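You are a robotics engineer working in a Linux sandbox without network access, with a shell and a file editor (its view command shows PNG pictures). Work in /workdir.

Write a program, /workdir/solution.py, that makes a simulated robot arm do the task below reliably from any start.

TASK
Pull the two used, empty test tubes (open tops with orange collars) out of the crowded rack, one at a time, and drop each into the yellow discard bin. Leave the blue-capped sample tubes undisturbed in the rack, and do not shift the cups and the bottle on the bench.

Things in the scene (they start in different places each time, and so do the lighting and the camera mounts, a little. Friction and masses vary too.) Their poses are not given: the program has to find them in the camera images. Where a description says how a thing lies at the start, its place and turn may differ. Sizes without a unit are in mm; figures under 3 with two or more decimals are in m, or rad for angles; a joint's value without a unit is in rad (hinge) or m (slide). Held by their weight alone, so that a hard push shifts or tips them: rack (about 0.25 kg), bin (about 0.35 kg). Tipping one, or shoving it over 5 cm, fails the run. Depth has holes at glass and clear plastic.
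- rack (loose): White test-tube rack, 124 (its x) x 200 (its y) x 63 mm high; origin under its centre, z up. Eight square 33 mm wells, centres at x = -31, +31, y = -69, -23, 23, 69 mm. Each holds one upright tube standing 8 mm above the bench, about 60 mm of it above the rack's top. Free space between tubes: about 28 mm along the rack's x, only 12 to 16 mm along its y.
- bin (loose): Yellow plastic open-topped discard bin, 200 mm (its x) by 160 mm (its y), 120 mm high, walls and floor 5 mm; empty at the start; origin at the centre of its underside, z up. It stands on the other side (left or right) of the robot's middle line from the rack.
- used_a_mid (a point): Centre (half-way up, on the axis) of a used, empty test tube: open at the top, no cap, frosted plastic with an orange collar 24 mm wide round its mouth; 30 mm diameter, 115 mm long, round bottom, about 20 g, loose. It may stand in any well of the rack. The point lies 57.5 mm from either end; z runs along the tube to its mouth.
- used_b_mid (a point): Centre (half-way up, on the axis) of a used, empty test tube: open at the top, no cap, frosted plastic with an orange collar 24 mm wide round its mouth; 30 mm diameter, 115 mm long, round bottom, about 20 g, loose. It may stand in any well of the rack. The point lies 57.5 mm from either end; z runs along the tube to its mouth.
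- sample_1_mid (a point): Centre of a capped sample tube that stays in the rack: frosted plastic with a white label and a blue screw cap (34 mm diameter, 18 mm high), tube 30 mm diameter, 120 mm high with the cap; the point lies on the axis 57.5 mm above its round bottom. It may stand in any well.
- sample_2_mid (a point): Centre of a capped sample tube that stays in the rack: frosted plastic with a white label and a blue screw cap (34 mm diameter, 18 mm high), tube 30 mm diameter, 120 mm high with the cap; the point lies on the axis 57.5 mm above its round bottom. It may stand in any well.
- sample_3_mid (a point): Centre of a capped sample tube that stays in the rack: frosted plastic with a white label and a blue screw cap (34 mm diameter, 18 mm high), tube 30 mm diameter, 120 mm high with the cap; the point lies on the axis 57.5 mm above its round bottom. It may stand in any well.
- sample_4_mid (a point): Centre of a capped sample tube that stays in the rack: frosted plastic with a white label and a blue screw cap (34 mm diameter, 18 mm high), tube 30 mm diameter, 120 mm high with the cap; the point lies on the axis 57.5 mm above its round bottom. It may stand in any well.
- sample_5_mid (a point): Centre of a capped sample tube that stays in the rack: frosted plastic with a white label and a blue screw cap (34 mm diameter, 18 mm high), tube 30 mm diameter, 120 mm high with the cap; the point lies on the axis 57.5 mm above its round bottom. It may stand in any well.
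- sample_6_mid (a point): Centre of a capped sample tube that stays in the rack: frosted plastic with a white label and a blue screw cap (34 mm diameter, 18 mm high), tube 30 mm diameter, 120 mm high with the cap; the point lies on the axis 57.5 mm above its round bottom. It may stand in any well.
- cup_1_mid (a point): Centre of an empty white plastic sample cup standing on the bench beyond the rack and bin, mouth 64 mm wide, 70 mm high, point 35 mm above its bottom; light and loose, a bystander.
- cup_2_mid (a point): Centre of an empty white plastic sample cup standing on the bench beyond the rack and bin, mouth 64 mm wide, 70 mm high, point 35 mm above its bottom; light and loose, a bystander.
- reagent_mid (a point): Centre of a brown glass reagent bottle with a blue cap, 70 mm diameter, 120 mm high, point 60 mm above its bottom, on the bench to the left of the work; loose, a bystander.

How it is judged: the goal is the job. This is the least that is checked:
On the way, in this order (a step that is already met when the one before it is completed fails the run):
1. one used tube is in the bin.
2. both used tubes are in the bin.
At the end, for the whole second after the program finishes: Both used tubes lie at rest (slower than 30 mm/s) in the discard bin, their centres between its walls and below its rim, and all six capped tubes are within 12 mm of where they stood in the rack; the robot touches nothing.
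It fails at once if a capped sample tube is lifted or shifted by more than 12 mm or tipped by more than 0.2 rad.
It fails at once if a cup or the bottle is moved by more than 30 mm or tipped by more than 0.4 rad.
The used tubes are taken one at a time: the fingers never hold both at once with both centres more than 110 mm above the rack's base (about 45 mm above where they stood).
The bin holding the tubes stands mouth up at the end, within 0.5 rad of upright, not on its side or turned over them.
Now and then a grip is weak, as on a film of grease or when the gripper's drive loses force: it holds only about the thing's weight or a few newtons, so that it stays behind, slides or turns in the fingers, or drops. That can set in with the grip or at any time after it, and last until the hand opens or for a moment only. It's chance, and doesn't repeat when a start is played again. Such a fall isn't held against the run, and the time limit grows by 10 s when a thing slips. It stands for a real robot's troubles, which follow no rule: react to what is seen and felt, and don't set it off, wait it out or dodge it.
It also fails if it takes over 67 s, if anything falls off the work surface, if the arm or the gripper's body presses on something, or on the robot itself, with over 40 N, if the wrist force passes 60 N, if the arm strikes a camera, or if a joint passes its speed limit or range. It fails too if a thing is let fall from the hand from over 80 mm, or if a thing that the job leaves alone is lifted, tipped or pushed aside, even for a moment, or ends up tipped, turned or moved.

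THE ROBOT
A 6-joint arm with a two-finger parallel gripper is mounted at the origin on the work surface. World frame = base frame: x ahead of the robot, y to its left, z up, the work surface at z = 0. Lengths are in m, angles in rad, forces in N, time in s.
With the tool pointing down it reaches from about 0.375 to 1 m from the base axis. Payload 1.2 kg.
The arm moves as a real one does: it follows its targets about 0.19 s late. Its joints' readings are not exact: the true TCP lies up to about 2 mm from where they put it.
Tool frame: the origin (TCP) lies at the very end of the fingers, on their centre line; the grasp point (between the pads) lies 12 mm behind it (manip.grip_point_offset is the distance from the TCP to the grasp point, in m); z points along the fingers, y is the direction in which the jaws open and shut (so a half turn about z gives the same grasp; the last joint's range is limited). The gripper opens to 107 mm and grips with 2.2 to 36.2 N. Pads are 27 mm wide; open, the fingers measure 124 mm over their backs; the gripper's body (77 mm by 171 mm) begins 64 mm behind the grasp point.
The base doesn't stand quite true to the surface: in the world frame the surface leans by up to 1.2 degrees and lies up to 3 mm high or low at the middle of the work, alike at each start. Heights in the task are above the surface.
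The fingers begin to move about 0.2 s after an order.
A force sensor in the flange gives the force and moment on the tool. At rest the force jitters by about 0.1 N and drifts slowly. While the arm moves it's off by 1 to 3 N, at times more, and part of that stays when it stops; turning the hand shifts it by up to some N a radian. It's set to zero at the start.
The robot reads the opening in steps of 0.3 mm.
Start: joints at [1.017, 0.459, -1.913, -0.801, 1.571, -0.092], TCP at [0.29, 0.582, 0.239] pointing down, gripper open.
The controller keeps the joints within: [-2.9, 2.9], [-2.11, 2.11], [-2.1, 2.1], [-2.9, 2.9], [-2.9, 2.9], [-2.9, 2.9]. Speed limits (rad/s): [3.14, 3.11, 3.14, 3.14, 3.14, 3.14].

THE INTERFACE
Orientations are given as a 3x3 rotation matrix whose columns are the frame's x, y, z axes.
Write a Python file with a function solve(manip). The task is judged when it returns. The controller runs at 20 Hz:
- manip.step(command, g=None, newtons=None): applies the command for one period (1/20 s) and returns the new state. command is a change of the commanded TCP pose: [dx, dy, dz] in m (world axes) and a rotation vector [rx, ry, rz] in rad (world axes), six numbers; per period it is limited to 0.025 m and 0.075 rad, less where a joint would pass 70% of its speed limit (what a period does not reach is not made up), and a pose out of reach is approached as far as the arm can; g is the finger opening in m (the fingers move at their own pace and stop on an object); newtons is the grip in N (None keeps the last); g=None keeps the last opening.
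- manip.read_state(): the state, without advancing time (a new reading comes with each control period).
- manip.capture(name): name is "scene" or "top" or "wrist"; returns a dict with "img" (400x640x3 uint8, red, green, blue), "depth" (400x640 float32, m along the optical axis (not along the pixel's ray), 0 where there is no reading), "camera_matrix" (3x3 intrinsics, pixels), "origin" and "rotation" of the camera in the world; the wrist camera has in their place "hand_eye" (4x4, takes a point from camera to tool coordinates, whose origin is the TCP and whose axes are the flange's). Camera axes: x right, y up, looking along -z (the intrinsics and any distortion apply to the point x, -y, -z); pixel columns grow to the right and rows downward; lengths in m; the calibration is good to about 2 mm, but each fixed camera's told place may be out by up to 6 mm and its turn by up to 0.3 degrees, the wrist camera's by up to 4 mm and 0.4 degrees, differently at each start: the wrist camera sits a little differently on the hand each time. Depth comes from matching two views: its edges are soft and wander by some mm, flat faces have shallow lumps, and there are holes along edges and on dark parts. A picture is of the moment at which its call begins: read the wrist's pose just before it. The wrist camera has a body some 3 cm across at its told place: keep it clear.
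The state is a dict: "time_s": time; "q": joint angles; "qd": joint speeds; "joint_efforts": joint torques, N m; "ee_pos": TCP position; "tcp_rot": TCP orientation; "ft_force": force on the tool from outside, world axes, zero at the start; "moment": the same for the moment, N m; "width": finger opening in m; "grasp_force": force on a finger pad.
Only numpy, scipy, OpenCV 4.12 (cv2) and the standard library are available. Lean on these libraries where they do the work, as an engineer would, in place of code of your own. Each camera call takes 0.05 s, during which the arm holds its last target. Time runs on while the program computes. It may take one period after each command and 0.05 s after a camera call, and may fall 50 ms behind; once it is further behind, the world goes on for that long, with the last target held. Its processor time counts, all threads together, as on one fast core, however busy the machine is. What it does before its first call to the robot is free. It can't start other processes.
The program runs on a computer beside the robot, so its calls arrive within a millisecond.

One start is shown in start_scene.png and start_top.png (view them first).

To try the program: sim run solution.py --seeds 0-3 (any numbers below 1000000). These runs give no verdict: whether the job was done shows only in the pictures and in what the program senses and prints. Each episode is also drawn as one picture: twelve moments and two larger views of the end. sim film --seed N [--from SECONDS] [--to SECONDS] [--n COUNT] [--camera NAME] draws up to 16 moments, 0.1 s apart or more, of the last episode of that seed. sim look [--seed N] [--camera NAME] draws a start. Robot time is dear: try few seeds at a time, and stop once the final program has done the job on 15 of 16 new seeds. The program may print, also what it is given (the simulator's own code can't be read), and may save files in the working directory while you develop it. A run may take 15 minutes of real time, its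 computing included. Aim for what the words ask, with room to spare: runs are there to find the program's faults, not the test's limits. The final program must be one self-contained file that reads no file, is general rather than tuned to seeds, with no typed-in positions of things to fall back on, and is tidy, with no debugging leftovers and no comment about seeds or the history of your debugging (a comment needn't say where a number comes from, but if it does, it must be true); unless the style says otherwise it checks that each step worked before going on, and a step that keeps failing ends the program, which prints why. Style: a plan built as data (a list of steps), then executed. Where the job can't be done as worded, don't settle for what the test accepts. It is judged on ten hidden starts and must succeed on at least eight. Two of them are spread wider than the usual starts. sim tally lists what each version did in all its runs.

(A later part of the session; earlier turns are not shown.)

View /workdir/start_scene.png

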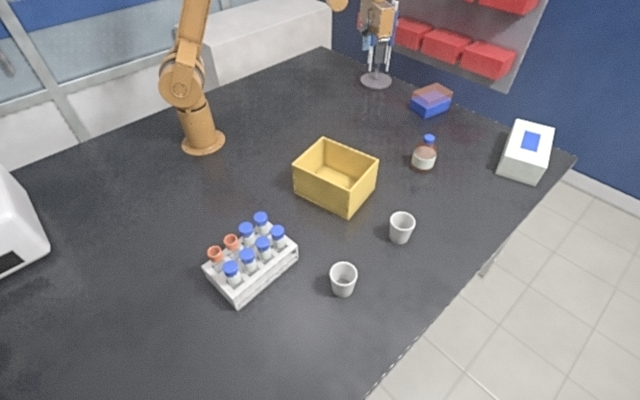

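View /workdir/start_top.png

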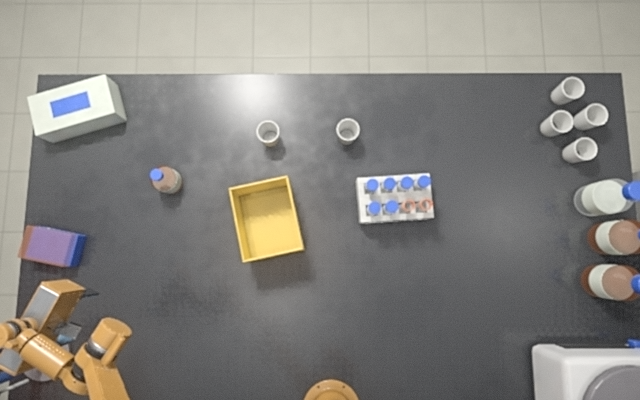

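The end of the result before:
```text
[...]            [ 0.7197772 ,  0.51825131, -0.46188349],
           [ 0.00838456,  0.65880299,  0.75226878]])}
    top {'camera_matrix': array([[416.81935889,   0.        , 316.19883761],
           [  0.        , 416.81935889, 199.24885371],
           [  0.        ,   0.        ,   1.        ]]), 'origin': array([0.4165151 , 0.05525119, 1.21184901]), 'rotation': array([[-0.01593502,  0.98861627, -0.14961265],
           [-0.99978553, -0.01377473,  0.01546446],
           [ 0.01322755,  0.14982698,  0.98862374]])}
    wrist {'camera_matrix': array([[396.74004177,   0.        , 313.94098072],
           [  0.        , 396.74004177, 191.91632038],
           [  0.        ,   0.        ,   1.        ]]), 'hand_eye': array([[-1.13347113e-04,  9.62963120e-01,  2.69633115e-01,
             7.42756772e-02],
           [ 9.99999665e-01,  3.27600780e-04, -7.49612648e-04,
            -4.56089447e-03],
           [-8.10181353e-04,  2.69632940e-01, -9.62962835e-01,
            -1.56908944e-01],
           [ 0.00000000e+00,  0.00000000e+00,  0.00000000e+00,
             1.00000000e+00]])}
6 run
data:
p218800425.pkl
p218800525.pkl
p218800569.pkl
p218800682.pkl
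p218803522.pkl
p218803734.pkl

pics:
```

```bash
cd /workdir; cat > v.py <<'E'
import pickle,glob,cv2,numpy as np
fs=sorted(glob.glob('data/p*.pkl'))
rows=[]
for f in fs:
    d=pickle.load(open(f,'rb'))
    dep=d['top']['depth']
    dv=cv2.applyColorMap(np.clip((1.35-dep)/0.3*255,0,255).astype('uint8'),cv2.COLORMAP_JET); dv[dep==0]=0
    rows.append(np.hstack([d['top']['img'][...,::-1],dv,d['scene']['img'][...,::-1]]))
cv2.imwrite('a.png',np.vstack(rows[:3]));cv2.imwrite('b.png',np.vstack(rows[3:]))
cv2.imwrite('w.png',d['wrist']['img'][...,::-1])
E
python3 v.py
```

View /workdir/a.png

View /workdir/b.png

View /workdir/w.png

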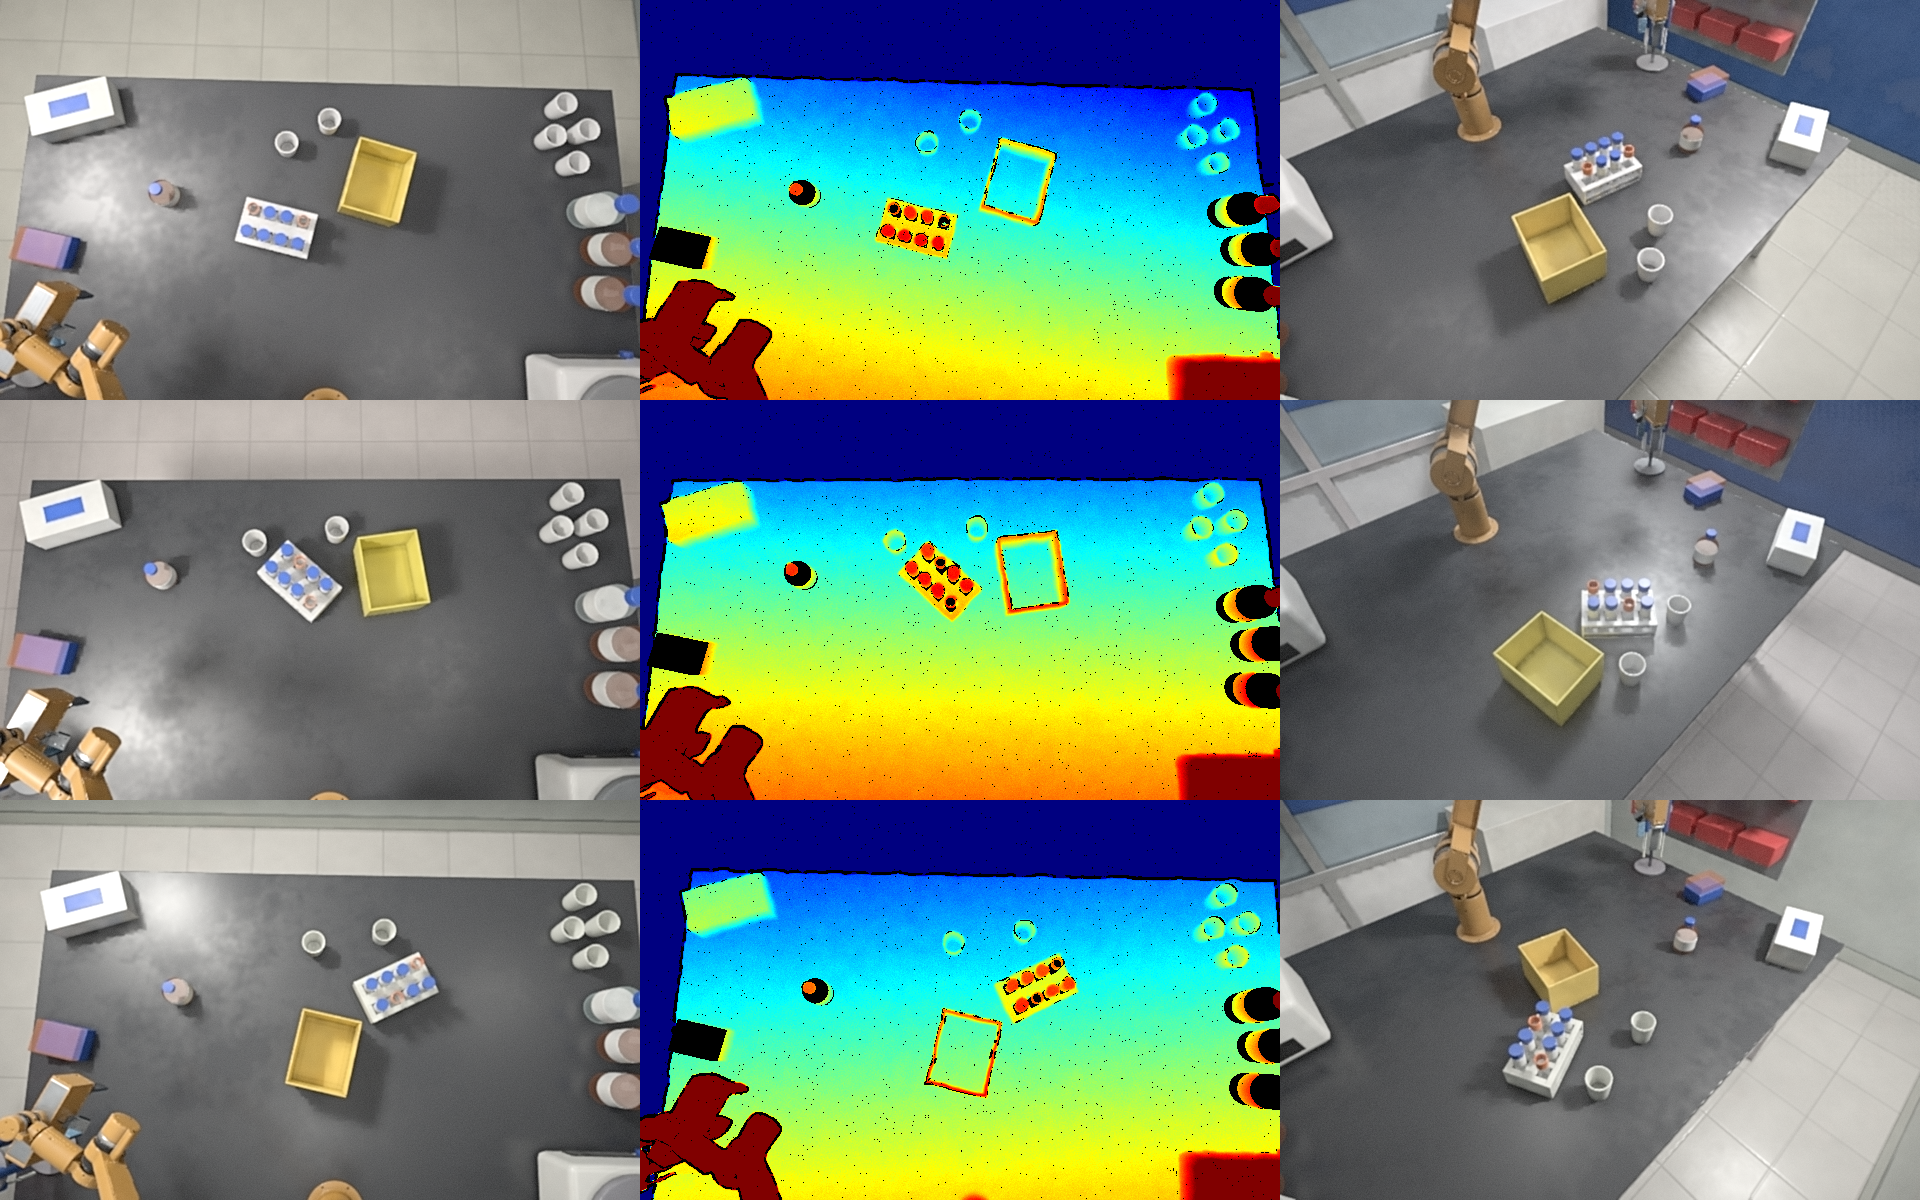

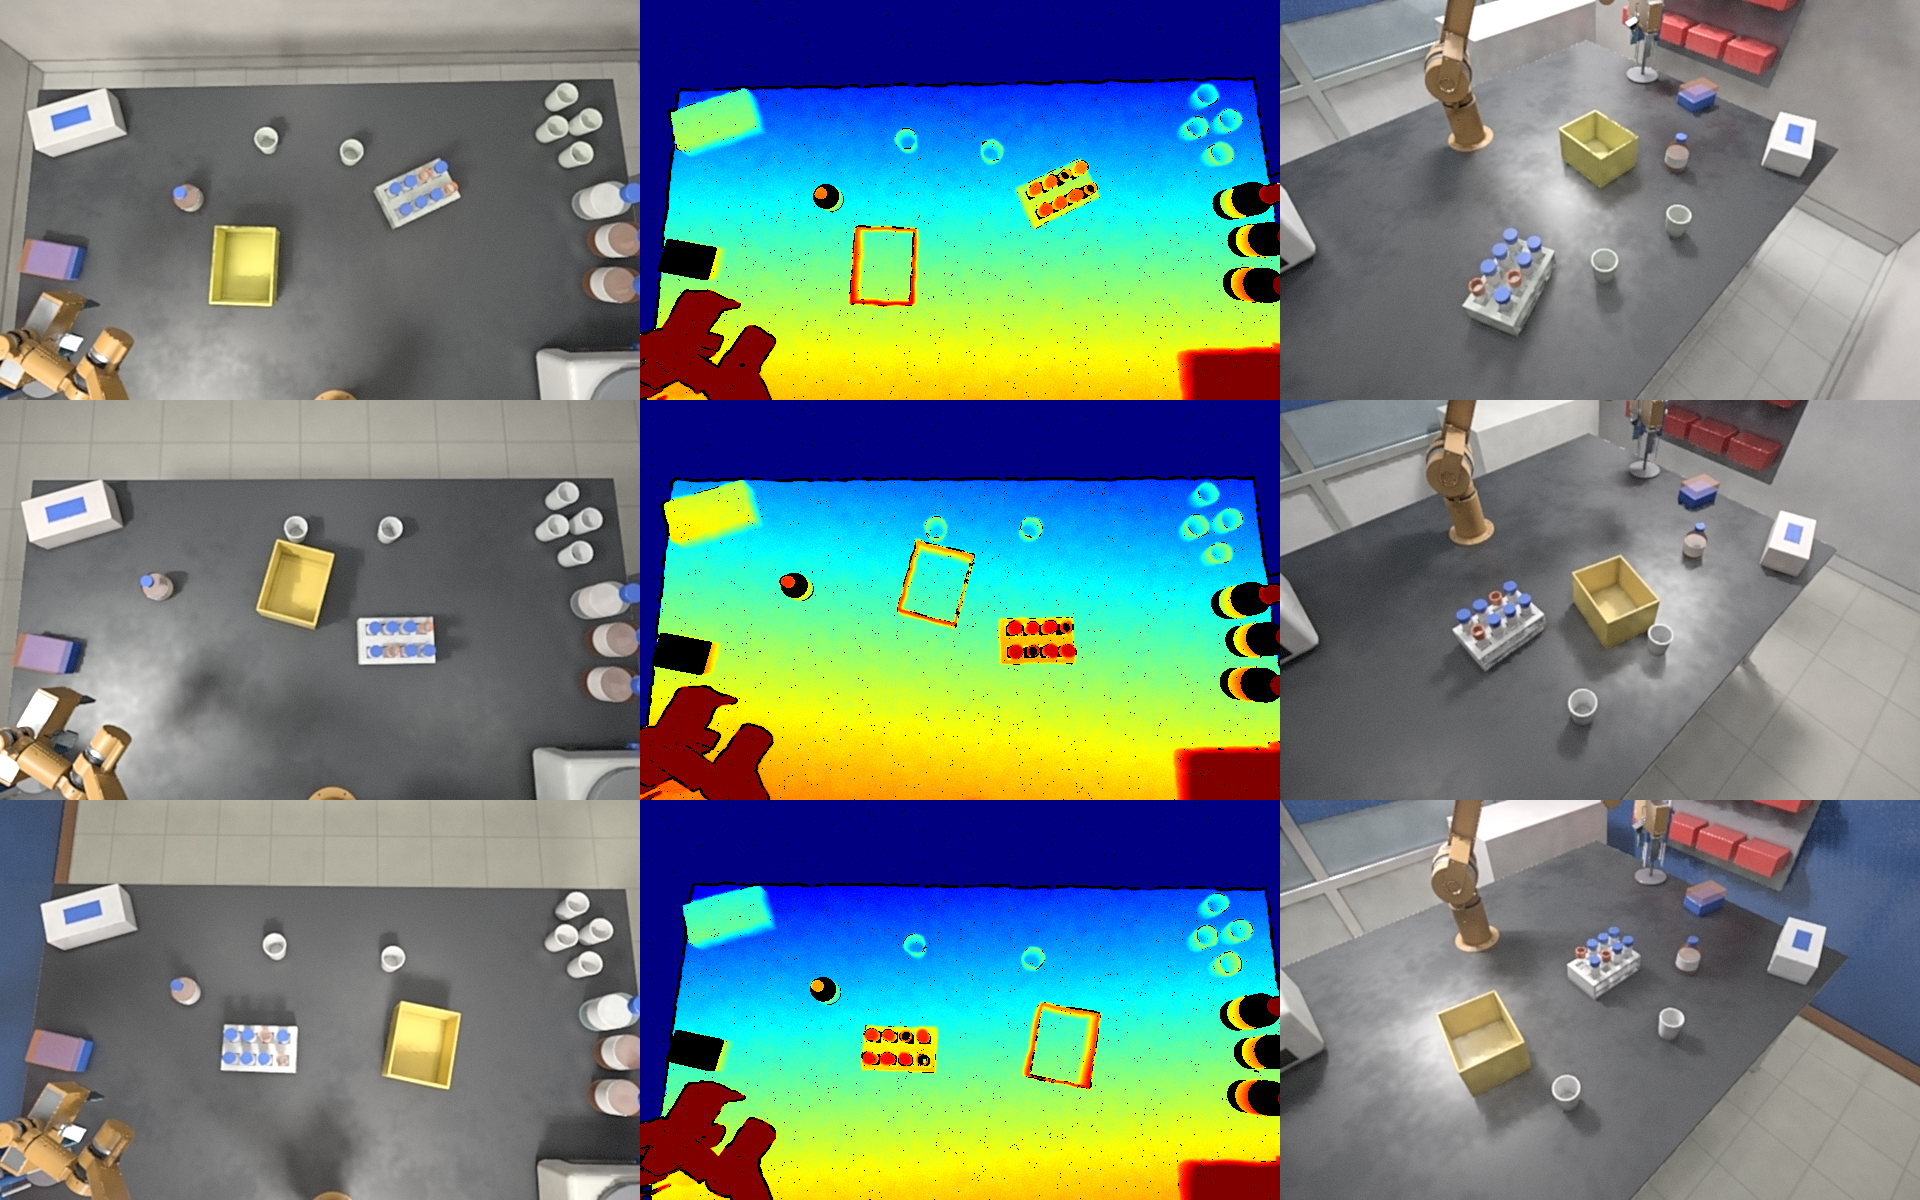

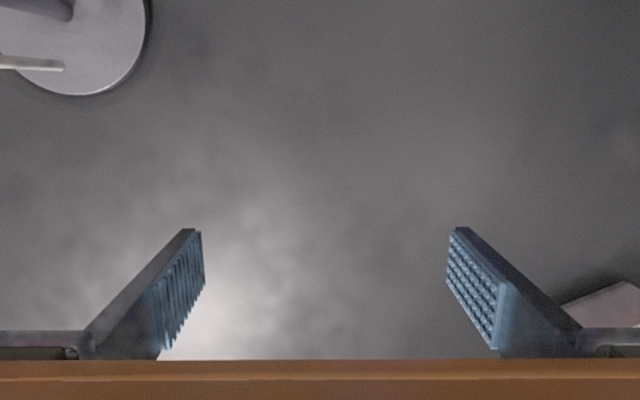

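```bash
cd /workdir; cat > v2.py <<'E'
import pickle,glob,cv2,numpy as np
fs=sorted(glob.glob('data/p*.pkl'))
def cloud(c):
    K=c['camera_matrix'];d=c['depth'];v,u=np.indices(d.shape)
    r=np.stack([(u-K[0,2])/K[0,0],-(v-K[1,2])/K[1,1],-np.ones(d.shape)],-1)
    return (r*d[...,None])@c['rotation'].T+c['origin']
tiles=[]
for f in fs:
    d=pickle.load(open(f,'rb'))
    row=[]
    for n in('top','scene'):
        c=d[n];P=cloud(c)
        m=(c['depth']>0)&(abs(P[...,2])<.025)&(P[...,0]>.2)&(P[...,0]<.85)&(abs(P[...,1])<.5)
        Q=P[m]
        for it in range(4):
            A=np.c_[Q[:,0]-.55,Q[:,1],np.ones(len(Q))];co=np.linalg.lstsq(A,Q[:,2],rcond=None)[0];r=Q[:,2]-A@co;Q=Q[abs(r)<2.5*r.std()]
        H=P[...,2]-(co[0]*(P[...,0]-.55)+co[1]*P[...,1]+co[2])
        print(n,co.round(4),r.std().round(4))
        hsv=cv2.cvtColor(c['img'],cv2.COLOR_RGB2HSV)
        b=(hsv[...,0]>100)&(hsv[...,0]<125)&(hsv[...,1]>90)&(H>.1)&(H<.15)&(abs(P[...,1])<.4)&(P[...,0]>.2)
        print('  caps h',np.median(H[b]),np.median(P[b],0), np.median(hsv[b],0))
        v,u=np.nonzero(b);u=int(np.median(u));v=int(np.median(v))
        row.append(cv2.resize(c['img'][v-50:v+50,u-60:u+60,::-1],None,fx=4,fy=4,interpolation=cv2.INTER_CUBIC))
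    tiles.append(np.hstack(row))
cv2.imwrite('a.png',np.vstack([np.hstack(tiles[i:i+2]) for i in(0,2,4)]))
E
python3 v2.py
```

View /workdir/a.png

```text
top [-0.0058  0.0036  0.0087] 0.0026
  caps h 0.1264244221038513 [0.50185689 0.13831198 0.13585992] [113.  118.5 223. ]
scene [-0.009   0.0089  0.0017] 0.0016
  caps h 0.12621774863398774 [0.49752126 0.13911638 0.12959491] [113. 115. 211.]
top [-0.0097  0.0047  0.0043] 0.0025
  caps h 0.12693364688859737 [0.65678707 0.09798527 0.13062072] [112. 126. 220.]
scene [-0.0137  0.0076  0.0076] 0.0017
  caps h 0.12157849029178108 [0.62228583 0.07242014 0.12875059] [114.  93. 136.]
top [-0.01   -0.      0.0076] 0.0026
  caps h 0.12633703737587454 [ 0.62021308 -0.15928141  0.13332061] [112. 121. 206.]
scene [-0.0079  0.0021  0.0012] 0.0016
  caps h 0.12708610881184912 [ 0.62581062 -0.15958985  0.12727492] [112. 109. 200.]
top [-0.0113  0.0093 -0.0016] 0.0026
  caps h 0.12671059057064693 [ 0.60549922 -0.22021057  0.12245985] [111. 117. 217.]
scene [-0.0085  0.0067 -0.0006] 0.0015
  caps h 0.12730643464821323 [ 0.62545542 -0.24877493  0.12440298] [113. 103. 232.]
top [-0.0091  0.0045  0.0037] 0.0025
  caps h 0.1266444944990398 [ 0.45716797 -0.19180502  0.13019139] [112. 126. 216.]
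scene [-0.0119  0.0018  0.0043] 0.0016
  caps h 0.1270423864554863 [ 0.46273675 -0.19818758  0.13175477] [113. 118. 210.]
top [-0.0116  0.0028 -0.002 ] 0.0026
  caps h 0.12733625174957505 [0.44839536 0.23482443 0.1270081 ] [111. 120. 236.]
scene [-0.0127  0.0046  0.0083] 0.0016
  caps h 0.125207886187027 [0.48154105 0.22781917 0.13557814] [112. 110. 205.]
```

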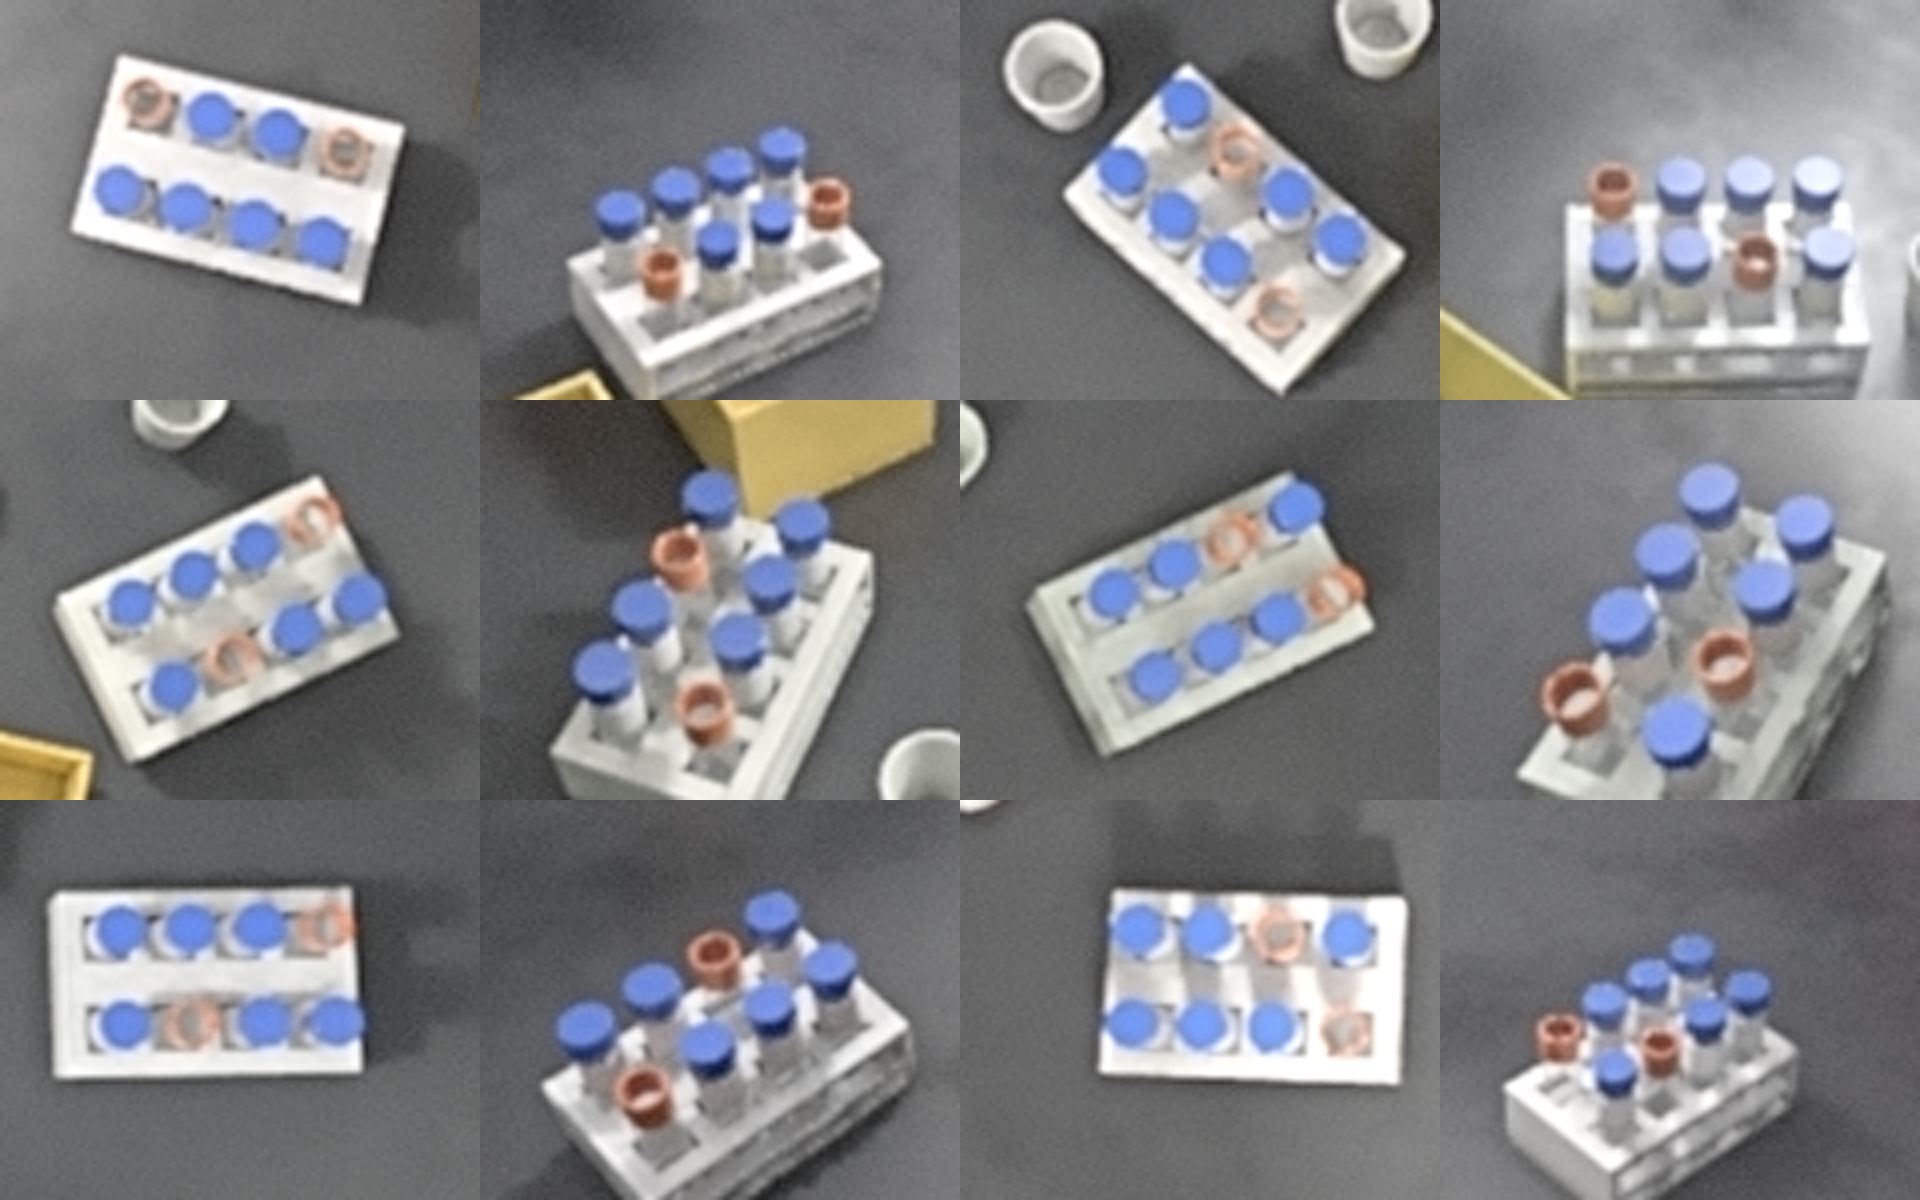

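```bash
cd /workdir; cat > explore.py <<'E'
import numpy as np, cv2, pickle, time, itertools
from scipy.spatial.transform import Rotation as Rot
WELLS=np.array([(x,y) for x in(-.031,.031) for y in(-.069,-.023,.023,.069)])
def cloud(c):
    K=c['camera_matrix'];d=c['depth'];v,u=np.indices(d.shape)
    r=np.stack([(u-K[0,2])/K[0,0],-(v-K[1,2])/K[1,1],-np.ones(d.shape)],-1)@c['rotation'].T
    return r*d[...,None]+c['origin'],r
def survey(c):
    P,r=cloud(c)
    m=(c['depth']>0)&(abs(P[...,2])<.025)&(P[...,0]>.2)&(P[...,0]<.85)&(abs(P[...,1])<.5)
    Q=P[m][::10]
    for it in range(4):
        A=np.c_[Q[:,:2],np.ones(len(Q))];co=np.linalg.lstsq(A,Q[:,2],rcond=None)[0];e=Q[:,2]-A@co;Q=Q[abs(e)<2.5*e.std()]
    H=P[...,2]-(co[0]*P[...,0]+co[1]*P[...,1]+co[2])
    hsv=cv2.cvtColor(c['img'],cv2.COLOR_RGB2HSV)
    b=(hsv[...,0]>100)&(hsv[...,0]<125)&(hsv[...,1]>80)&(H>.11)&(H<.15)&(abs(P[...,1])<.5)&(P[...,0]>.2)
    n,l,st,ce=cv2.connectedComponentsWithStats(b.astype('u1'))
    caps=np.array([P[l==i].mean(0) for i in range(1,n) if st[i,4]>50])
    med=np.median(caps,0);caps=caps[np.argsort(np.linalg.norm(caps-med,axis=1))[:6]]
    best=[]
    for yaw in np.radians(np.arange(-90,90,1)):
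        R=np.array([[np.cos(yaw),-np.sin(yaw)],[np.sin(yaw),np.cos(yaw)]]);W=WELLS@R.T
        for k in range(8):
            t=caps[0,:2]-W[k]
            D=np.linalg.norm(caps[:,None,:2]-W-t,axis=2);a=D.argmin(1);t=(caps[:,:2]-W[a]).mean(0)
            best.append((np.linalg.norm(caps[:,:2]-W[a]-t),yaw,t,W+t,a))
    e,yaw,t,W,a=min(best,key=lambda b:b[0])
    y=(hsv[...,0]>17)&(hsv[...,0]<35)&(hsv[...,1]>80)&(H>.09)&(H<.14)&(abs(P[...,1])<.5)&(P[...,0]>.25)
    rect=cv2.minAreaRect(P[y][:,:2].astype('f4'))
    return co,yaw,t,W[[i for i in range(8) if i not in a]],rect,e
def solve(m):
    log=[];pics=[]
    s=m.read_state();C=dict(p=s['ee_pos'].copy(),R=s['tcp_rot'].copy())
    def step(c,g=None,n=None):
        s=m.step(c,g,n);log.append(dict(s,cp=C['p'].copy()));return s
    def wait(t,g=None,n=None):
        for i in range(int(t*20)):step(np.zeros(6),g,n)
    def move(p,R=None,v=.3,g=None):
        R=C['R'] if R is None else R
        d=np.array(p)-C['p'];w=Rot.from_matrix(R@C['R'].T).as_rotvec()
        T=max(np.linalg.norm(d)/v,np.linalg.norm(w)/.8,.4);N=int(T*20*1.2)+1
        u=np.diff((1-np.cos(np.linspace(0,np.pi,N+1)))/2)
        for k in u:
            C['p']=C['p']+d*k;step(np.r_[d,w]*k,g)
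        C['R']=R;wait(.5)
        s=log[-1];print('t',s['time_s'],'err',(s['ee_pos']-p).round(4),Rot.from_matrix(s['tcp_rot']@R.T).as_rotvec().round(4),s['q'].round(2),s['ft_force'].round(2))
    def snap(tag):
        s=m.read_state();pics.append(dict(tag=tag,s=s,wrist=m.capture('wrist'),top=m.capture('top'),scene=m.capture('scene')))
    snap('start')
    co,yaw,t,used,rect,e=survey(pics[0]['top']);print(co,yaw,t,used,rect,e)
    def down(a):return np.array([[np.cos(a),np.sin(a),0],[np.sin(a),-np.cos(a),0],[0,0,-1]])
    R=down(yaw+np.pi/2)
    move([*t,.24],R,g=.05);snap('rack')
    move([*used[0],.16]);snap('hover')
    move([*used[0],.16],down(yaw-np.pi/2));snap('hover180')
    move([*used[0],.16],R)
    move([*used[0],.095],v=.1);snap('down')
    wait(1.5,0.0,15);snap('grip');print(log[-1])
    move([*used[0],.24],v=.15);snap('lift')
    move([*rect[0],.24]);snap('overbin')
    move([*rect[0],.105],v=.15);snap('inbin')
    wait(1,.06);snap('open')
    move([*rect[0],.24]);snap('after')
    wait(1,0.);snap('closed')
    wait(1,0.107);snap('wide')
    pickle.dump((log,pics),open('data/e%d.pkl'%(t[0]*1e4),'wb'))
E
sim run explore.py --seeds 1; ls data pics
```

```text
seed 1: stopped at 30.55 s: the program stopped with an error, or used up its computing time (30.55 s)
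  peaks (forces smoothed over 0.04 s; joint_speed as a share of its limit): {'wrist_N': 1.76, 'joint_speed': 0.34}
  printed:
    Traceback (most recent call last):
      File "/workdir/explore.py", line 66, in solve
        pickle.dump((log,pics),open('data/e%d.pkl'%(t[0]*1e4),'wb'))
        ~~~~~~~~~~~^^^^^^^^^^^^^^^^^^^^^^^^^^^^^^^^^^^^^^^^^^^^^^^^^
    OSError: [Errno 27] File too large
    [-0.01141009  0.00933705  0.00460779] 0.4188790204786391 [ 0.61346577 -0.23893611] [[ 0.61321068 -0.31457958]
     [ 0.65114062 -0.24733882]] ((0.4203455448150635, 0.24661174416542053), (0.16722555458545685, 0.199978306889534), 86.92517852783203) 0.0013781204462740965
    t 4.2 err [0.0487 0.0462 0.036 ] [-0.0512  0.0114  0.0002] [-0.35  0.47 -1.77 -0.67  1.52 -2.34] [ 1.6   3.84 -0.09]
    t 5.35 err [0.0488 0.0466 0.0366] [-0.0514  0.0108  0.0006] [-0.45  0.61 -1.78 -0.83  1.52 -2.44] [1.81 3.93 0.15]
    t 10.75 err [0.0487 0.0459 0.0358] [ 0.0511 -0.0116 -0.0002] [-0.49  0.61 -1.77 -0.79  1.62  0.67] [-6.68  3.9   0.07]
    t 16.15 err [0.0487 0.0459 0.0358] [-0.0511  0.0117 -0.0002] [-0.45  0.61 -1.78 -0.83  1.52 -2.44] [ 1.66  3.67 -0.07]
    t 17.45 err [0.0488 0.0458 0.0364] [-0.0515  0.0108 -0.0002] [-0.45  0.71 -1.82 -0.97  1.52 -2.44] [1.74 3.99 0.46]
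    {'time_s': 19.1, 'q': array([-0.45406376,  0.71053066, -1.81794195, -0.96964863,  1.51981906,
           -2.44389546]), 'qd': array([ 0.00014968, -0.0002263 ,  0.00089486,  0.00061991,  0.0007054 ,
           -0.00015783]), 'joint_efforts': array([ 9.88637636e-01, -2.32176093e+01,  6.46503085e+00, -2.18930323e+00,
           -3.65594779e-02, -4.63064103e-03]), 'ee_pos': array([ 0.66189183, -0.2686823 ,  0.13079477]), 'tcp_rot': array([[-0.40684397,  0.91342395, -0.01160504],
           [ 0.91253584,  0.40579999, -0.05103639],
           [-0.04190854, -0.03135386, -0.99862937]]), 'ft_force': array([1.81244094, 4.05523586, 0.21510845]), 'moment': array([ 0.05666946, -0.01106138, -0.02028849]), 'grasp_force': 0.0, 'width': 0.000576, 'cp': array([ 0.61321068, -0.31457958,  0.095     ])}
    t 20.95 err [0.0486 0.0459 0.0352] [-0.0507  0.0124 -0.0001] [-0.45  0.51 -1.7  -0.65  1.52 -2.44] [ 1.77  3.08 -0.22]
    t 24.0 err [0.0558 0.047  0.0401] [-0.052   0.0173 -0.001 ] [ 0.46  0.27 -2.06 -0.72  1.53 -1.53] [ 2.12  3.73 -0.04]
    t 25.75 err [0.0816 0.0639 0.0529] [-0.0616  0.0333 -0.0008] [ 0.47  0.52 -2.1  -0.99  1.53 -1.52] [ 2.08  3.74 -0.15]
    t 28.1 err [0.0785 0.0623 0.0482] [-0.0661  0.0421 -0.0006] [ 0.47  0.3  -1.96 -0.63  1.53 -1.52] [ 2.41  3.79 -0.07]
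seed 1 drawn, picture: /workdir/pics/film_7_1.png
1 run
data:
e6134.pkl
p218800425.pkl
p218800525.pkl
p218800569.pkl
p218800682.pkl
p218803522.pkl
p218803734.pkl

pics:
film_7_1.png
```

```bash
cd /workdir; ls -la data; cat > k.py <<'E'
import pickle,numpy as np,io
class U(pickle._Unpickler): pass
u=U(open('data/e6134.pkl','rb'))
try:u.load()
except Exception as e:print(repr(e))
L=[v for v in u.memo.values() if isinstance(v,dict) and 'cp' in v]
print(len(L)); pickle.dump(L,open('data/log0.pk','wb'))
pics=[v for v in u.memo.values() if isinstance(v,dict) and 'tag' in v];print([p['tag'] for p in pics])
for s in L[:90:2]:print(round(s['time_s'],2),s['q'].round(2),s['ee_pos'].round(3),s['cp'].round(3))
E
python3 k.py
```

View /workdir/pics/film_7_1.png

```text
total 97056
drwxr-xr-x 2 agent agent     4096 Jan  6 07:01 .
drwxr-xr-x 4 agent agent     4096 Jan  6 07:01 ..
-rw-r--r-- 1 agent agent 67108864 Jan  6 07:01 e6134.pkl
-rw-r--r-- 1 agent agent  5378003 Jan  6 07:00 p218800425.pkl
-rw-r--r-- 1 agent agent  5378003 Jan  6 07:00 p218800525.pkl
-rw-r--r-- 1 agent agent  5378003 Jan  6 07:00 p218800569.pkl
-rw-r--r-- 1 agent agent  5378003 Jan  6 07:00 p218800682.pkl
-rw-r--r-- 1 agent agent  5378003 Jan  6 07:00 p218803522.pkl
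-rw-r--r-- 1 agent agent  5378003 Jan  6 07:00 p218803734.pkl
EOFError()
572
['start', 'rack', 'hover', 'hover180', 'down', 'grip', 'lift', 'overbin', 'inbin', 'open', 'after', 'closed']
0.2 [ 1.02  0.46 -1.91 -0.8   1.57 -0.09] [0.29  0.582 0.238] [0.29  0.581 0.238]
0.3 [ 1.02  0.46 -1.91 -0.8   1.57 -0.09] [0.29  0.582 0.239] [0.291 0.578 0.238]
0.4 [ 1.01  0.46 -1.92 -0.8   1.57 -0.1 ] [0.29  0.581 0.239] [0.293 0.572 0.238]
0.5 [ 1.01  0.45 -1.92 -0.81  1.57 -0.11] [0.292 0.576 0.238] [0.297 0.562 0.238]
0.6 [ 1.    0.45 -1.94 -0.81  1.57 -0.13] [0.295 0.569 0.238] [0.302 0.55  0.238]
0.7 [ 0.98  0.43 -1.96 -0.82  1.57 -0.15] [0.299 0.558 0.239] [0.308 0.534 0.238]
0.8 [ 0.97  0.42 -1.98 -0.83  1.57 -0.18] [0.304 0.545 0.239] [0.316 0.516 0.239]
0.9 [ 0.94  0.41 -2.01 -0.84  1.57 -0.22] [0.311 0.529 0.239] [0.324 0.495 0.239]
1.0 [ 0.91  0.39 -2.04 -0.86  1.57 -0.27] [0.318 0.51  0.239] [0.333 0.471 0.239]
1.1 [ 0.88  0.37 -2.07 -0.87  1.57 -0.33] [0.327 0.489 0.239] [0.343 0.445 0.239]
1.2 [ 0.84  0.35 -2.09 -0.87  1.57 -0.4 ] [0.339 0.468 0.241] [0.355 0.417 0.239]
1.3 [ 0.8   0.34 -2.1  -0.85  1.57 -0.47] [0.355 0.449 0.246] [0.366 0.387 0.239]
1.4 [ 0.75  0.32 -2.1  -0.83  1.57 -0.54] [0.373 0.428 0.251] [0.379 0.355 0.239]
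1.5 [ 0.7   0.31 -2.1  -0.81  1.57 -0.63] [0.392 0.405 0.256] [0.392 0.322 0.239]
1.6 [ 0.64  0.29 -2.1  -0.79  1.56 -0.72] [0.411 0.379 0.261] [0.406 0.288 0.239]
1.7 [ 0.58  0.28 -2.1  -0.78  1.56 -0.82] [0.43  0.351 0.265] [0.419 0.253 0.239]
1.8 [ 0.52  0.27 -2.1  -0.76  1.56 -0.92] [0.449 0.32  0.269] [0.434 0.217 0.239]
1.9 [ 0.45  0.26 -2.1  -0.75  1.55 -1.02] [0.467 0.288 0.272] [0.448 0.181 0.239]
2.0 [ 0.38  0.25 -2.1  -0.74  1.55 -1.13] [0.485 0.254 0.275] [0.462 0.144 0.239]
2.1 [ 0.31  0.25 -2.1  -0.74  1.54 -1.23] [0.501 0.219 0.276] [0.476 0.108 0.239]
2.2 [ 0.24  0.25 -2.1  -0.74  1.54 -1.34] [0.515 0.183 0.276] [0.491 0.073 0.239]
2.3 [ 0.18  0.25 -2.1  -0.74  1.53 -1.45] [0.528 0.147 0.276] [0.504 0.038 0.239]
2.4 [ 0.11  0.26 -2.09 -0.75  1.53 -1.55] [0.542 0.111 0.277] [0.518 0.004 0.24 ]
2.5 [ 0.05  0.27 -2.07 -0.75  1.53 -1.65] [0.556 0.077 0.277] [ 0.53  -0.028  0.24 ]
2.6 [-0.01  0.29 -2.05 -0.75  1.52 -1.74] [0.569 0.044 0.277] [ 0.543 -0.059  0.24 ]
2.7 [-0.07  0.3  -2.03 -0.74  1.52 -1.83] [0.582 0.012 0.277] [ 0.554 -0.088  0.24 ]
2.8 [-0.11  0.32 -2.   -0.74  1.52 -1.92] [ 0.594 -0.019  0.277] [ 0.565 -0.116  0.24 ]
2.9 [-0.16  0.34 -1.97 -0.73  1.52 -1.99] [ 0.605 -0.048  0.277] [ 0.575 -0.14   0.24 ]
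3.0 [-0.2   0.36 -1.94 -0.73  1.52 -2.06] [ 0.615 -0.074  0.277] [ 0.583 -0.163  0.24 ]
3.1 [-0.23  0.38 -1.91 -0.72  1.52 -2.12] [ 0.624 -0.098  0.277] [ 0.591 -0.182  0.24 ]
3.2 [-0.26  0.4  -1.88 -0.71  1.52 -2.17] [ 0.633 -0.12   0.277] [ 0.598 -0.199  0.24 ]
3.3 [-0.29  0.42 -1.85 -0.7   1.52 -2.22] [ 0.64  -0.139  0.277] [ 0.603 -0.213  0.24 ]
3.4 [-0.31  0.43 -1.83 -0.69  1.52 -2.26] [ 0.647 -0.156  0.277] [ 0.608 -0.225  0.24 ]
3.5 [-0.33  0.44 -1.81 -0.69  1.52 -2.29] [ 0.652 -0.169  0.277] [ 0.611 -0.233  0.24 ]
3.6 [-0.34  0.45 -1.79 -0.68  1.52 -2.31] [ 0.656 -0.18   0.277] [ 0.613 -0.237  0.24 ]
3.7 [-0.35  0.46 -1.78 -0.68  1.52 -2.33] [ 0.659 -0.187  0.276] [ 0.613 -0.239  0.24 ]
3.8 [-0.35  0.47 -1.77 -0.67  1.52 -2.34] [ 0.661 -0.191  0.276] [ 0.613 -0.239  0.24 ]
3.9 [-0.35  0.47 -1.77 -0.67  1.52 -2.34] [ 0.662 -0.192  0.276] [ 0.613 -0.239  0.24 ]
4.0 [-0.35  0.47 -1.77 -0.67  1.52 -2.34] [ 0.662 -0.192  0.276] [ 0.613 -0.239  0.24 ]
4.1 [-0.35  0.47 -1.77 -0.67  1.52 -2.34] [ 0.662 -0.193  0.276] [ 0.613 -0.239  0.24 ]
4.2 [-0.35  0.47 -1.77 -0.67  1.52 -2.34] [ 0.662 -0.193  0.276] [ 0.613 -0.239  0.24 ]
4.45 [-0.35  0.47 -1.77 -0.67  1.52 -2.34] [ 0.662 -0.193  0.276] [ 0.613 -0.246  0.232]
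4.55 [-0.36  0.47 -1.77 -0.68  1.52 -2.35] [ 0.663 -0.196  0.274] [ 0.613 -0.265  0.212]
4.65 [-0.37  0.49 -1.77 -0.71  1.52 -2.37] [ 0.663 -0.208  0.263] [ 0.613 -0.288  0.188]
4.75 [-0.4   0.53 -1.78 -0.75  1.52 -2.39] [ 0.663 -0.226  0.242] [ 0.613 -0.307  0.168]
```

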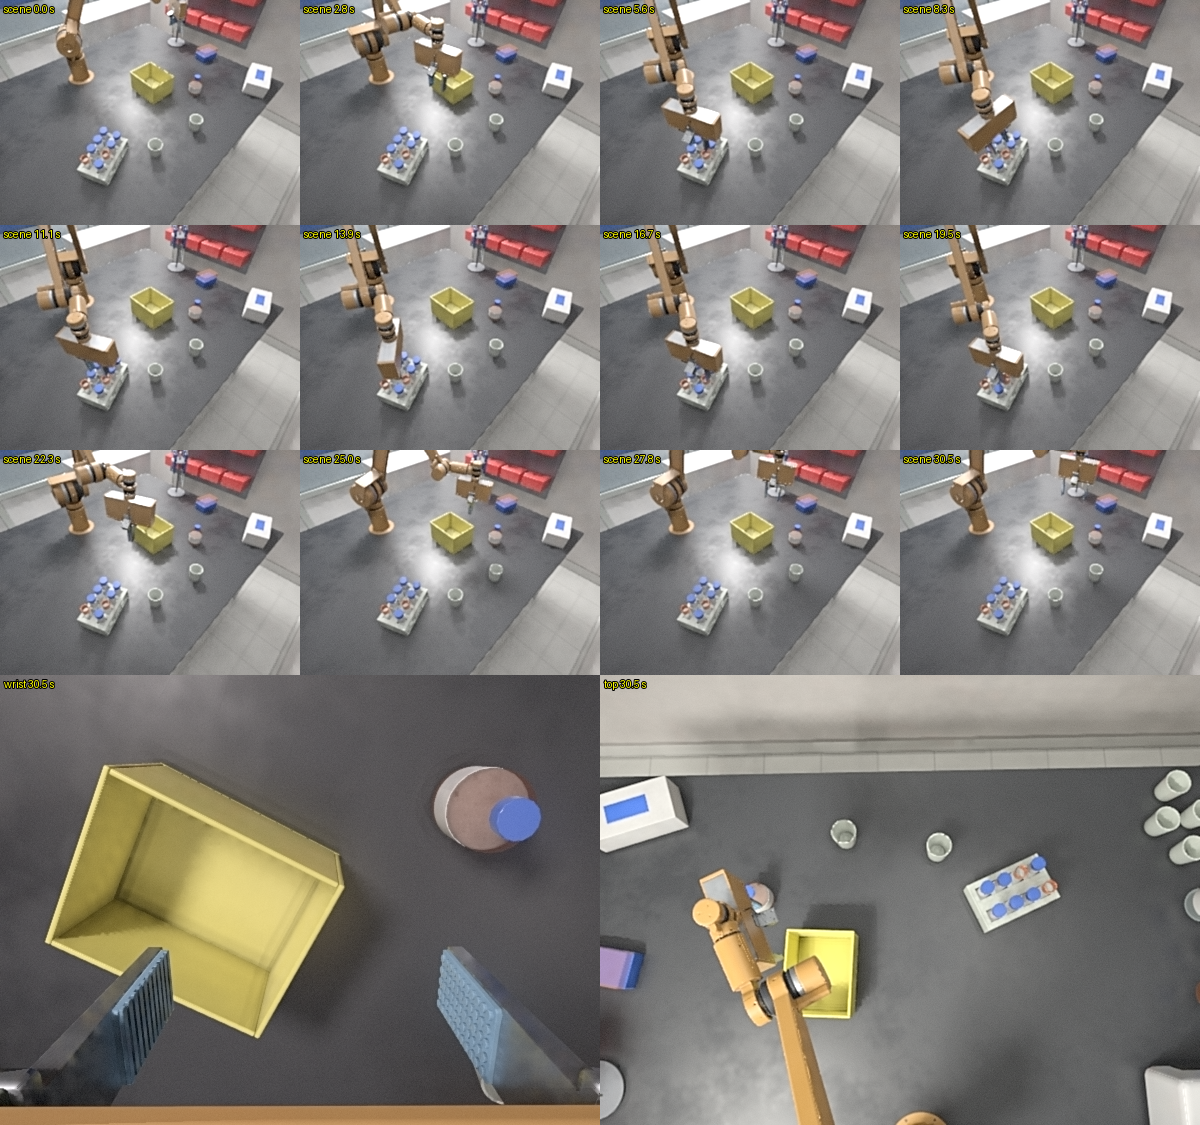

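```bash
cd /workdir; cat > k2.py <<'E'
import pickle,numpy as np
from scipy.optimize import least_squares
from scipy.spatial.transform import Rotation as Rot
L=pickle.load(open('data/log0.pk','rb'))
Q=np.array([s['q'] for s in L]);P=np.array([s['ee_pos'] for s in L]);R=np.array([s['tcp_rot'] for s in L])
def rz(a):return Rot.from_euler('z',a).as_matrix()
def ry(a):return Rot.from_euler('y',a).as_matrix()
def rx(a):return Rot.from_euler('x',a).as_matrix()
import itertools
F=np.diag([1,-1,-1.])
for s5 in(1,-1):
  R1=rz(Q[:,0]);R2=R1@ry(Q[:,1]);R3=R2@ry(-Q[:,2]);R4=R3@ry(Q[:,3]-np.pi/2);R5=R4@rx(s5*(Q[:,4]-np.pi/2));R6=R5@rz(-Q[:,5])@F
  print(s5,abs(R6-R).max())
  if abs(R6-R).max()<.02:
    cols=[np.tile([0,0,1.],(len(Q),1)),R1[:,:,0],R1[:,:,1],R2[:,:,2],R3[:,:,2],R4[:,:,0],R5[:,:,2],R2[:,:,0],R3[:,:,0],R4[:,:,2],R5[:,:,1]]
    for n in([0,2,3,4,5,6],[0,1,2,3,4,5,6],range(11)):
        A=np.stack([cols[i] for i in n],-1).reshape(-1,len(n));x=np.linalg.lstsq(A,P.ravel(),rcond=None)[0]
        print(x.round(4),abs(A@x-P.ravel()).max())
E
python3 k2.py
```

```text
1 7.771561172376096e-16
[ 0.2636  0.06    0.5184  0.3791  0.1538 -0.2178] 6.661338147750939e-16
[ 0.2636 -0.      0.06    0.5184  0.3791  0.1538 -0.2178] 1.7763568394002505e-15
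[ 0.2636 -0.      0.06    0.5184  0.3792  0.1538 -0.2178 -0.     -0.
 -0.     -0.    ] 2.6645352591003757e-15
-1 0.10395222228911837
```

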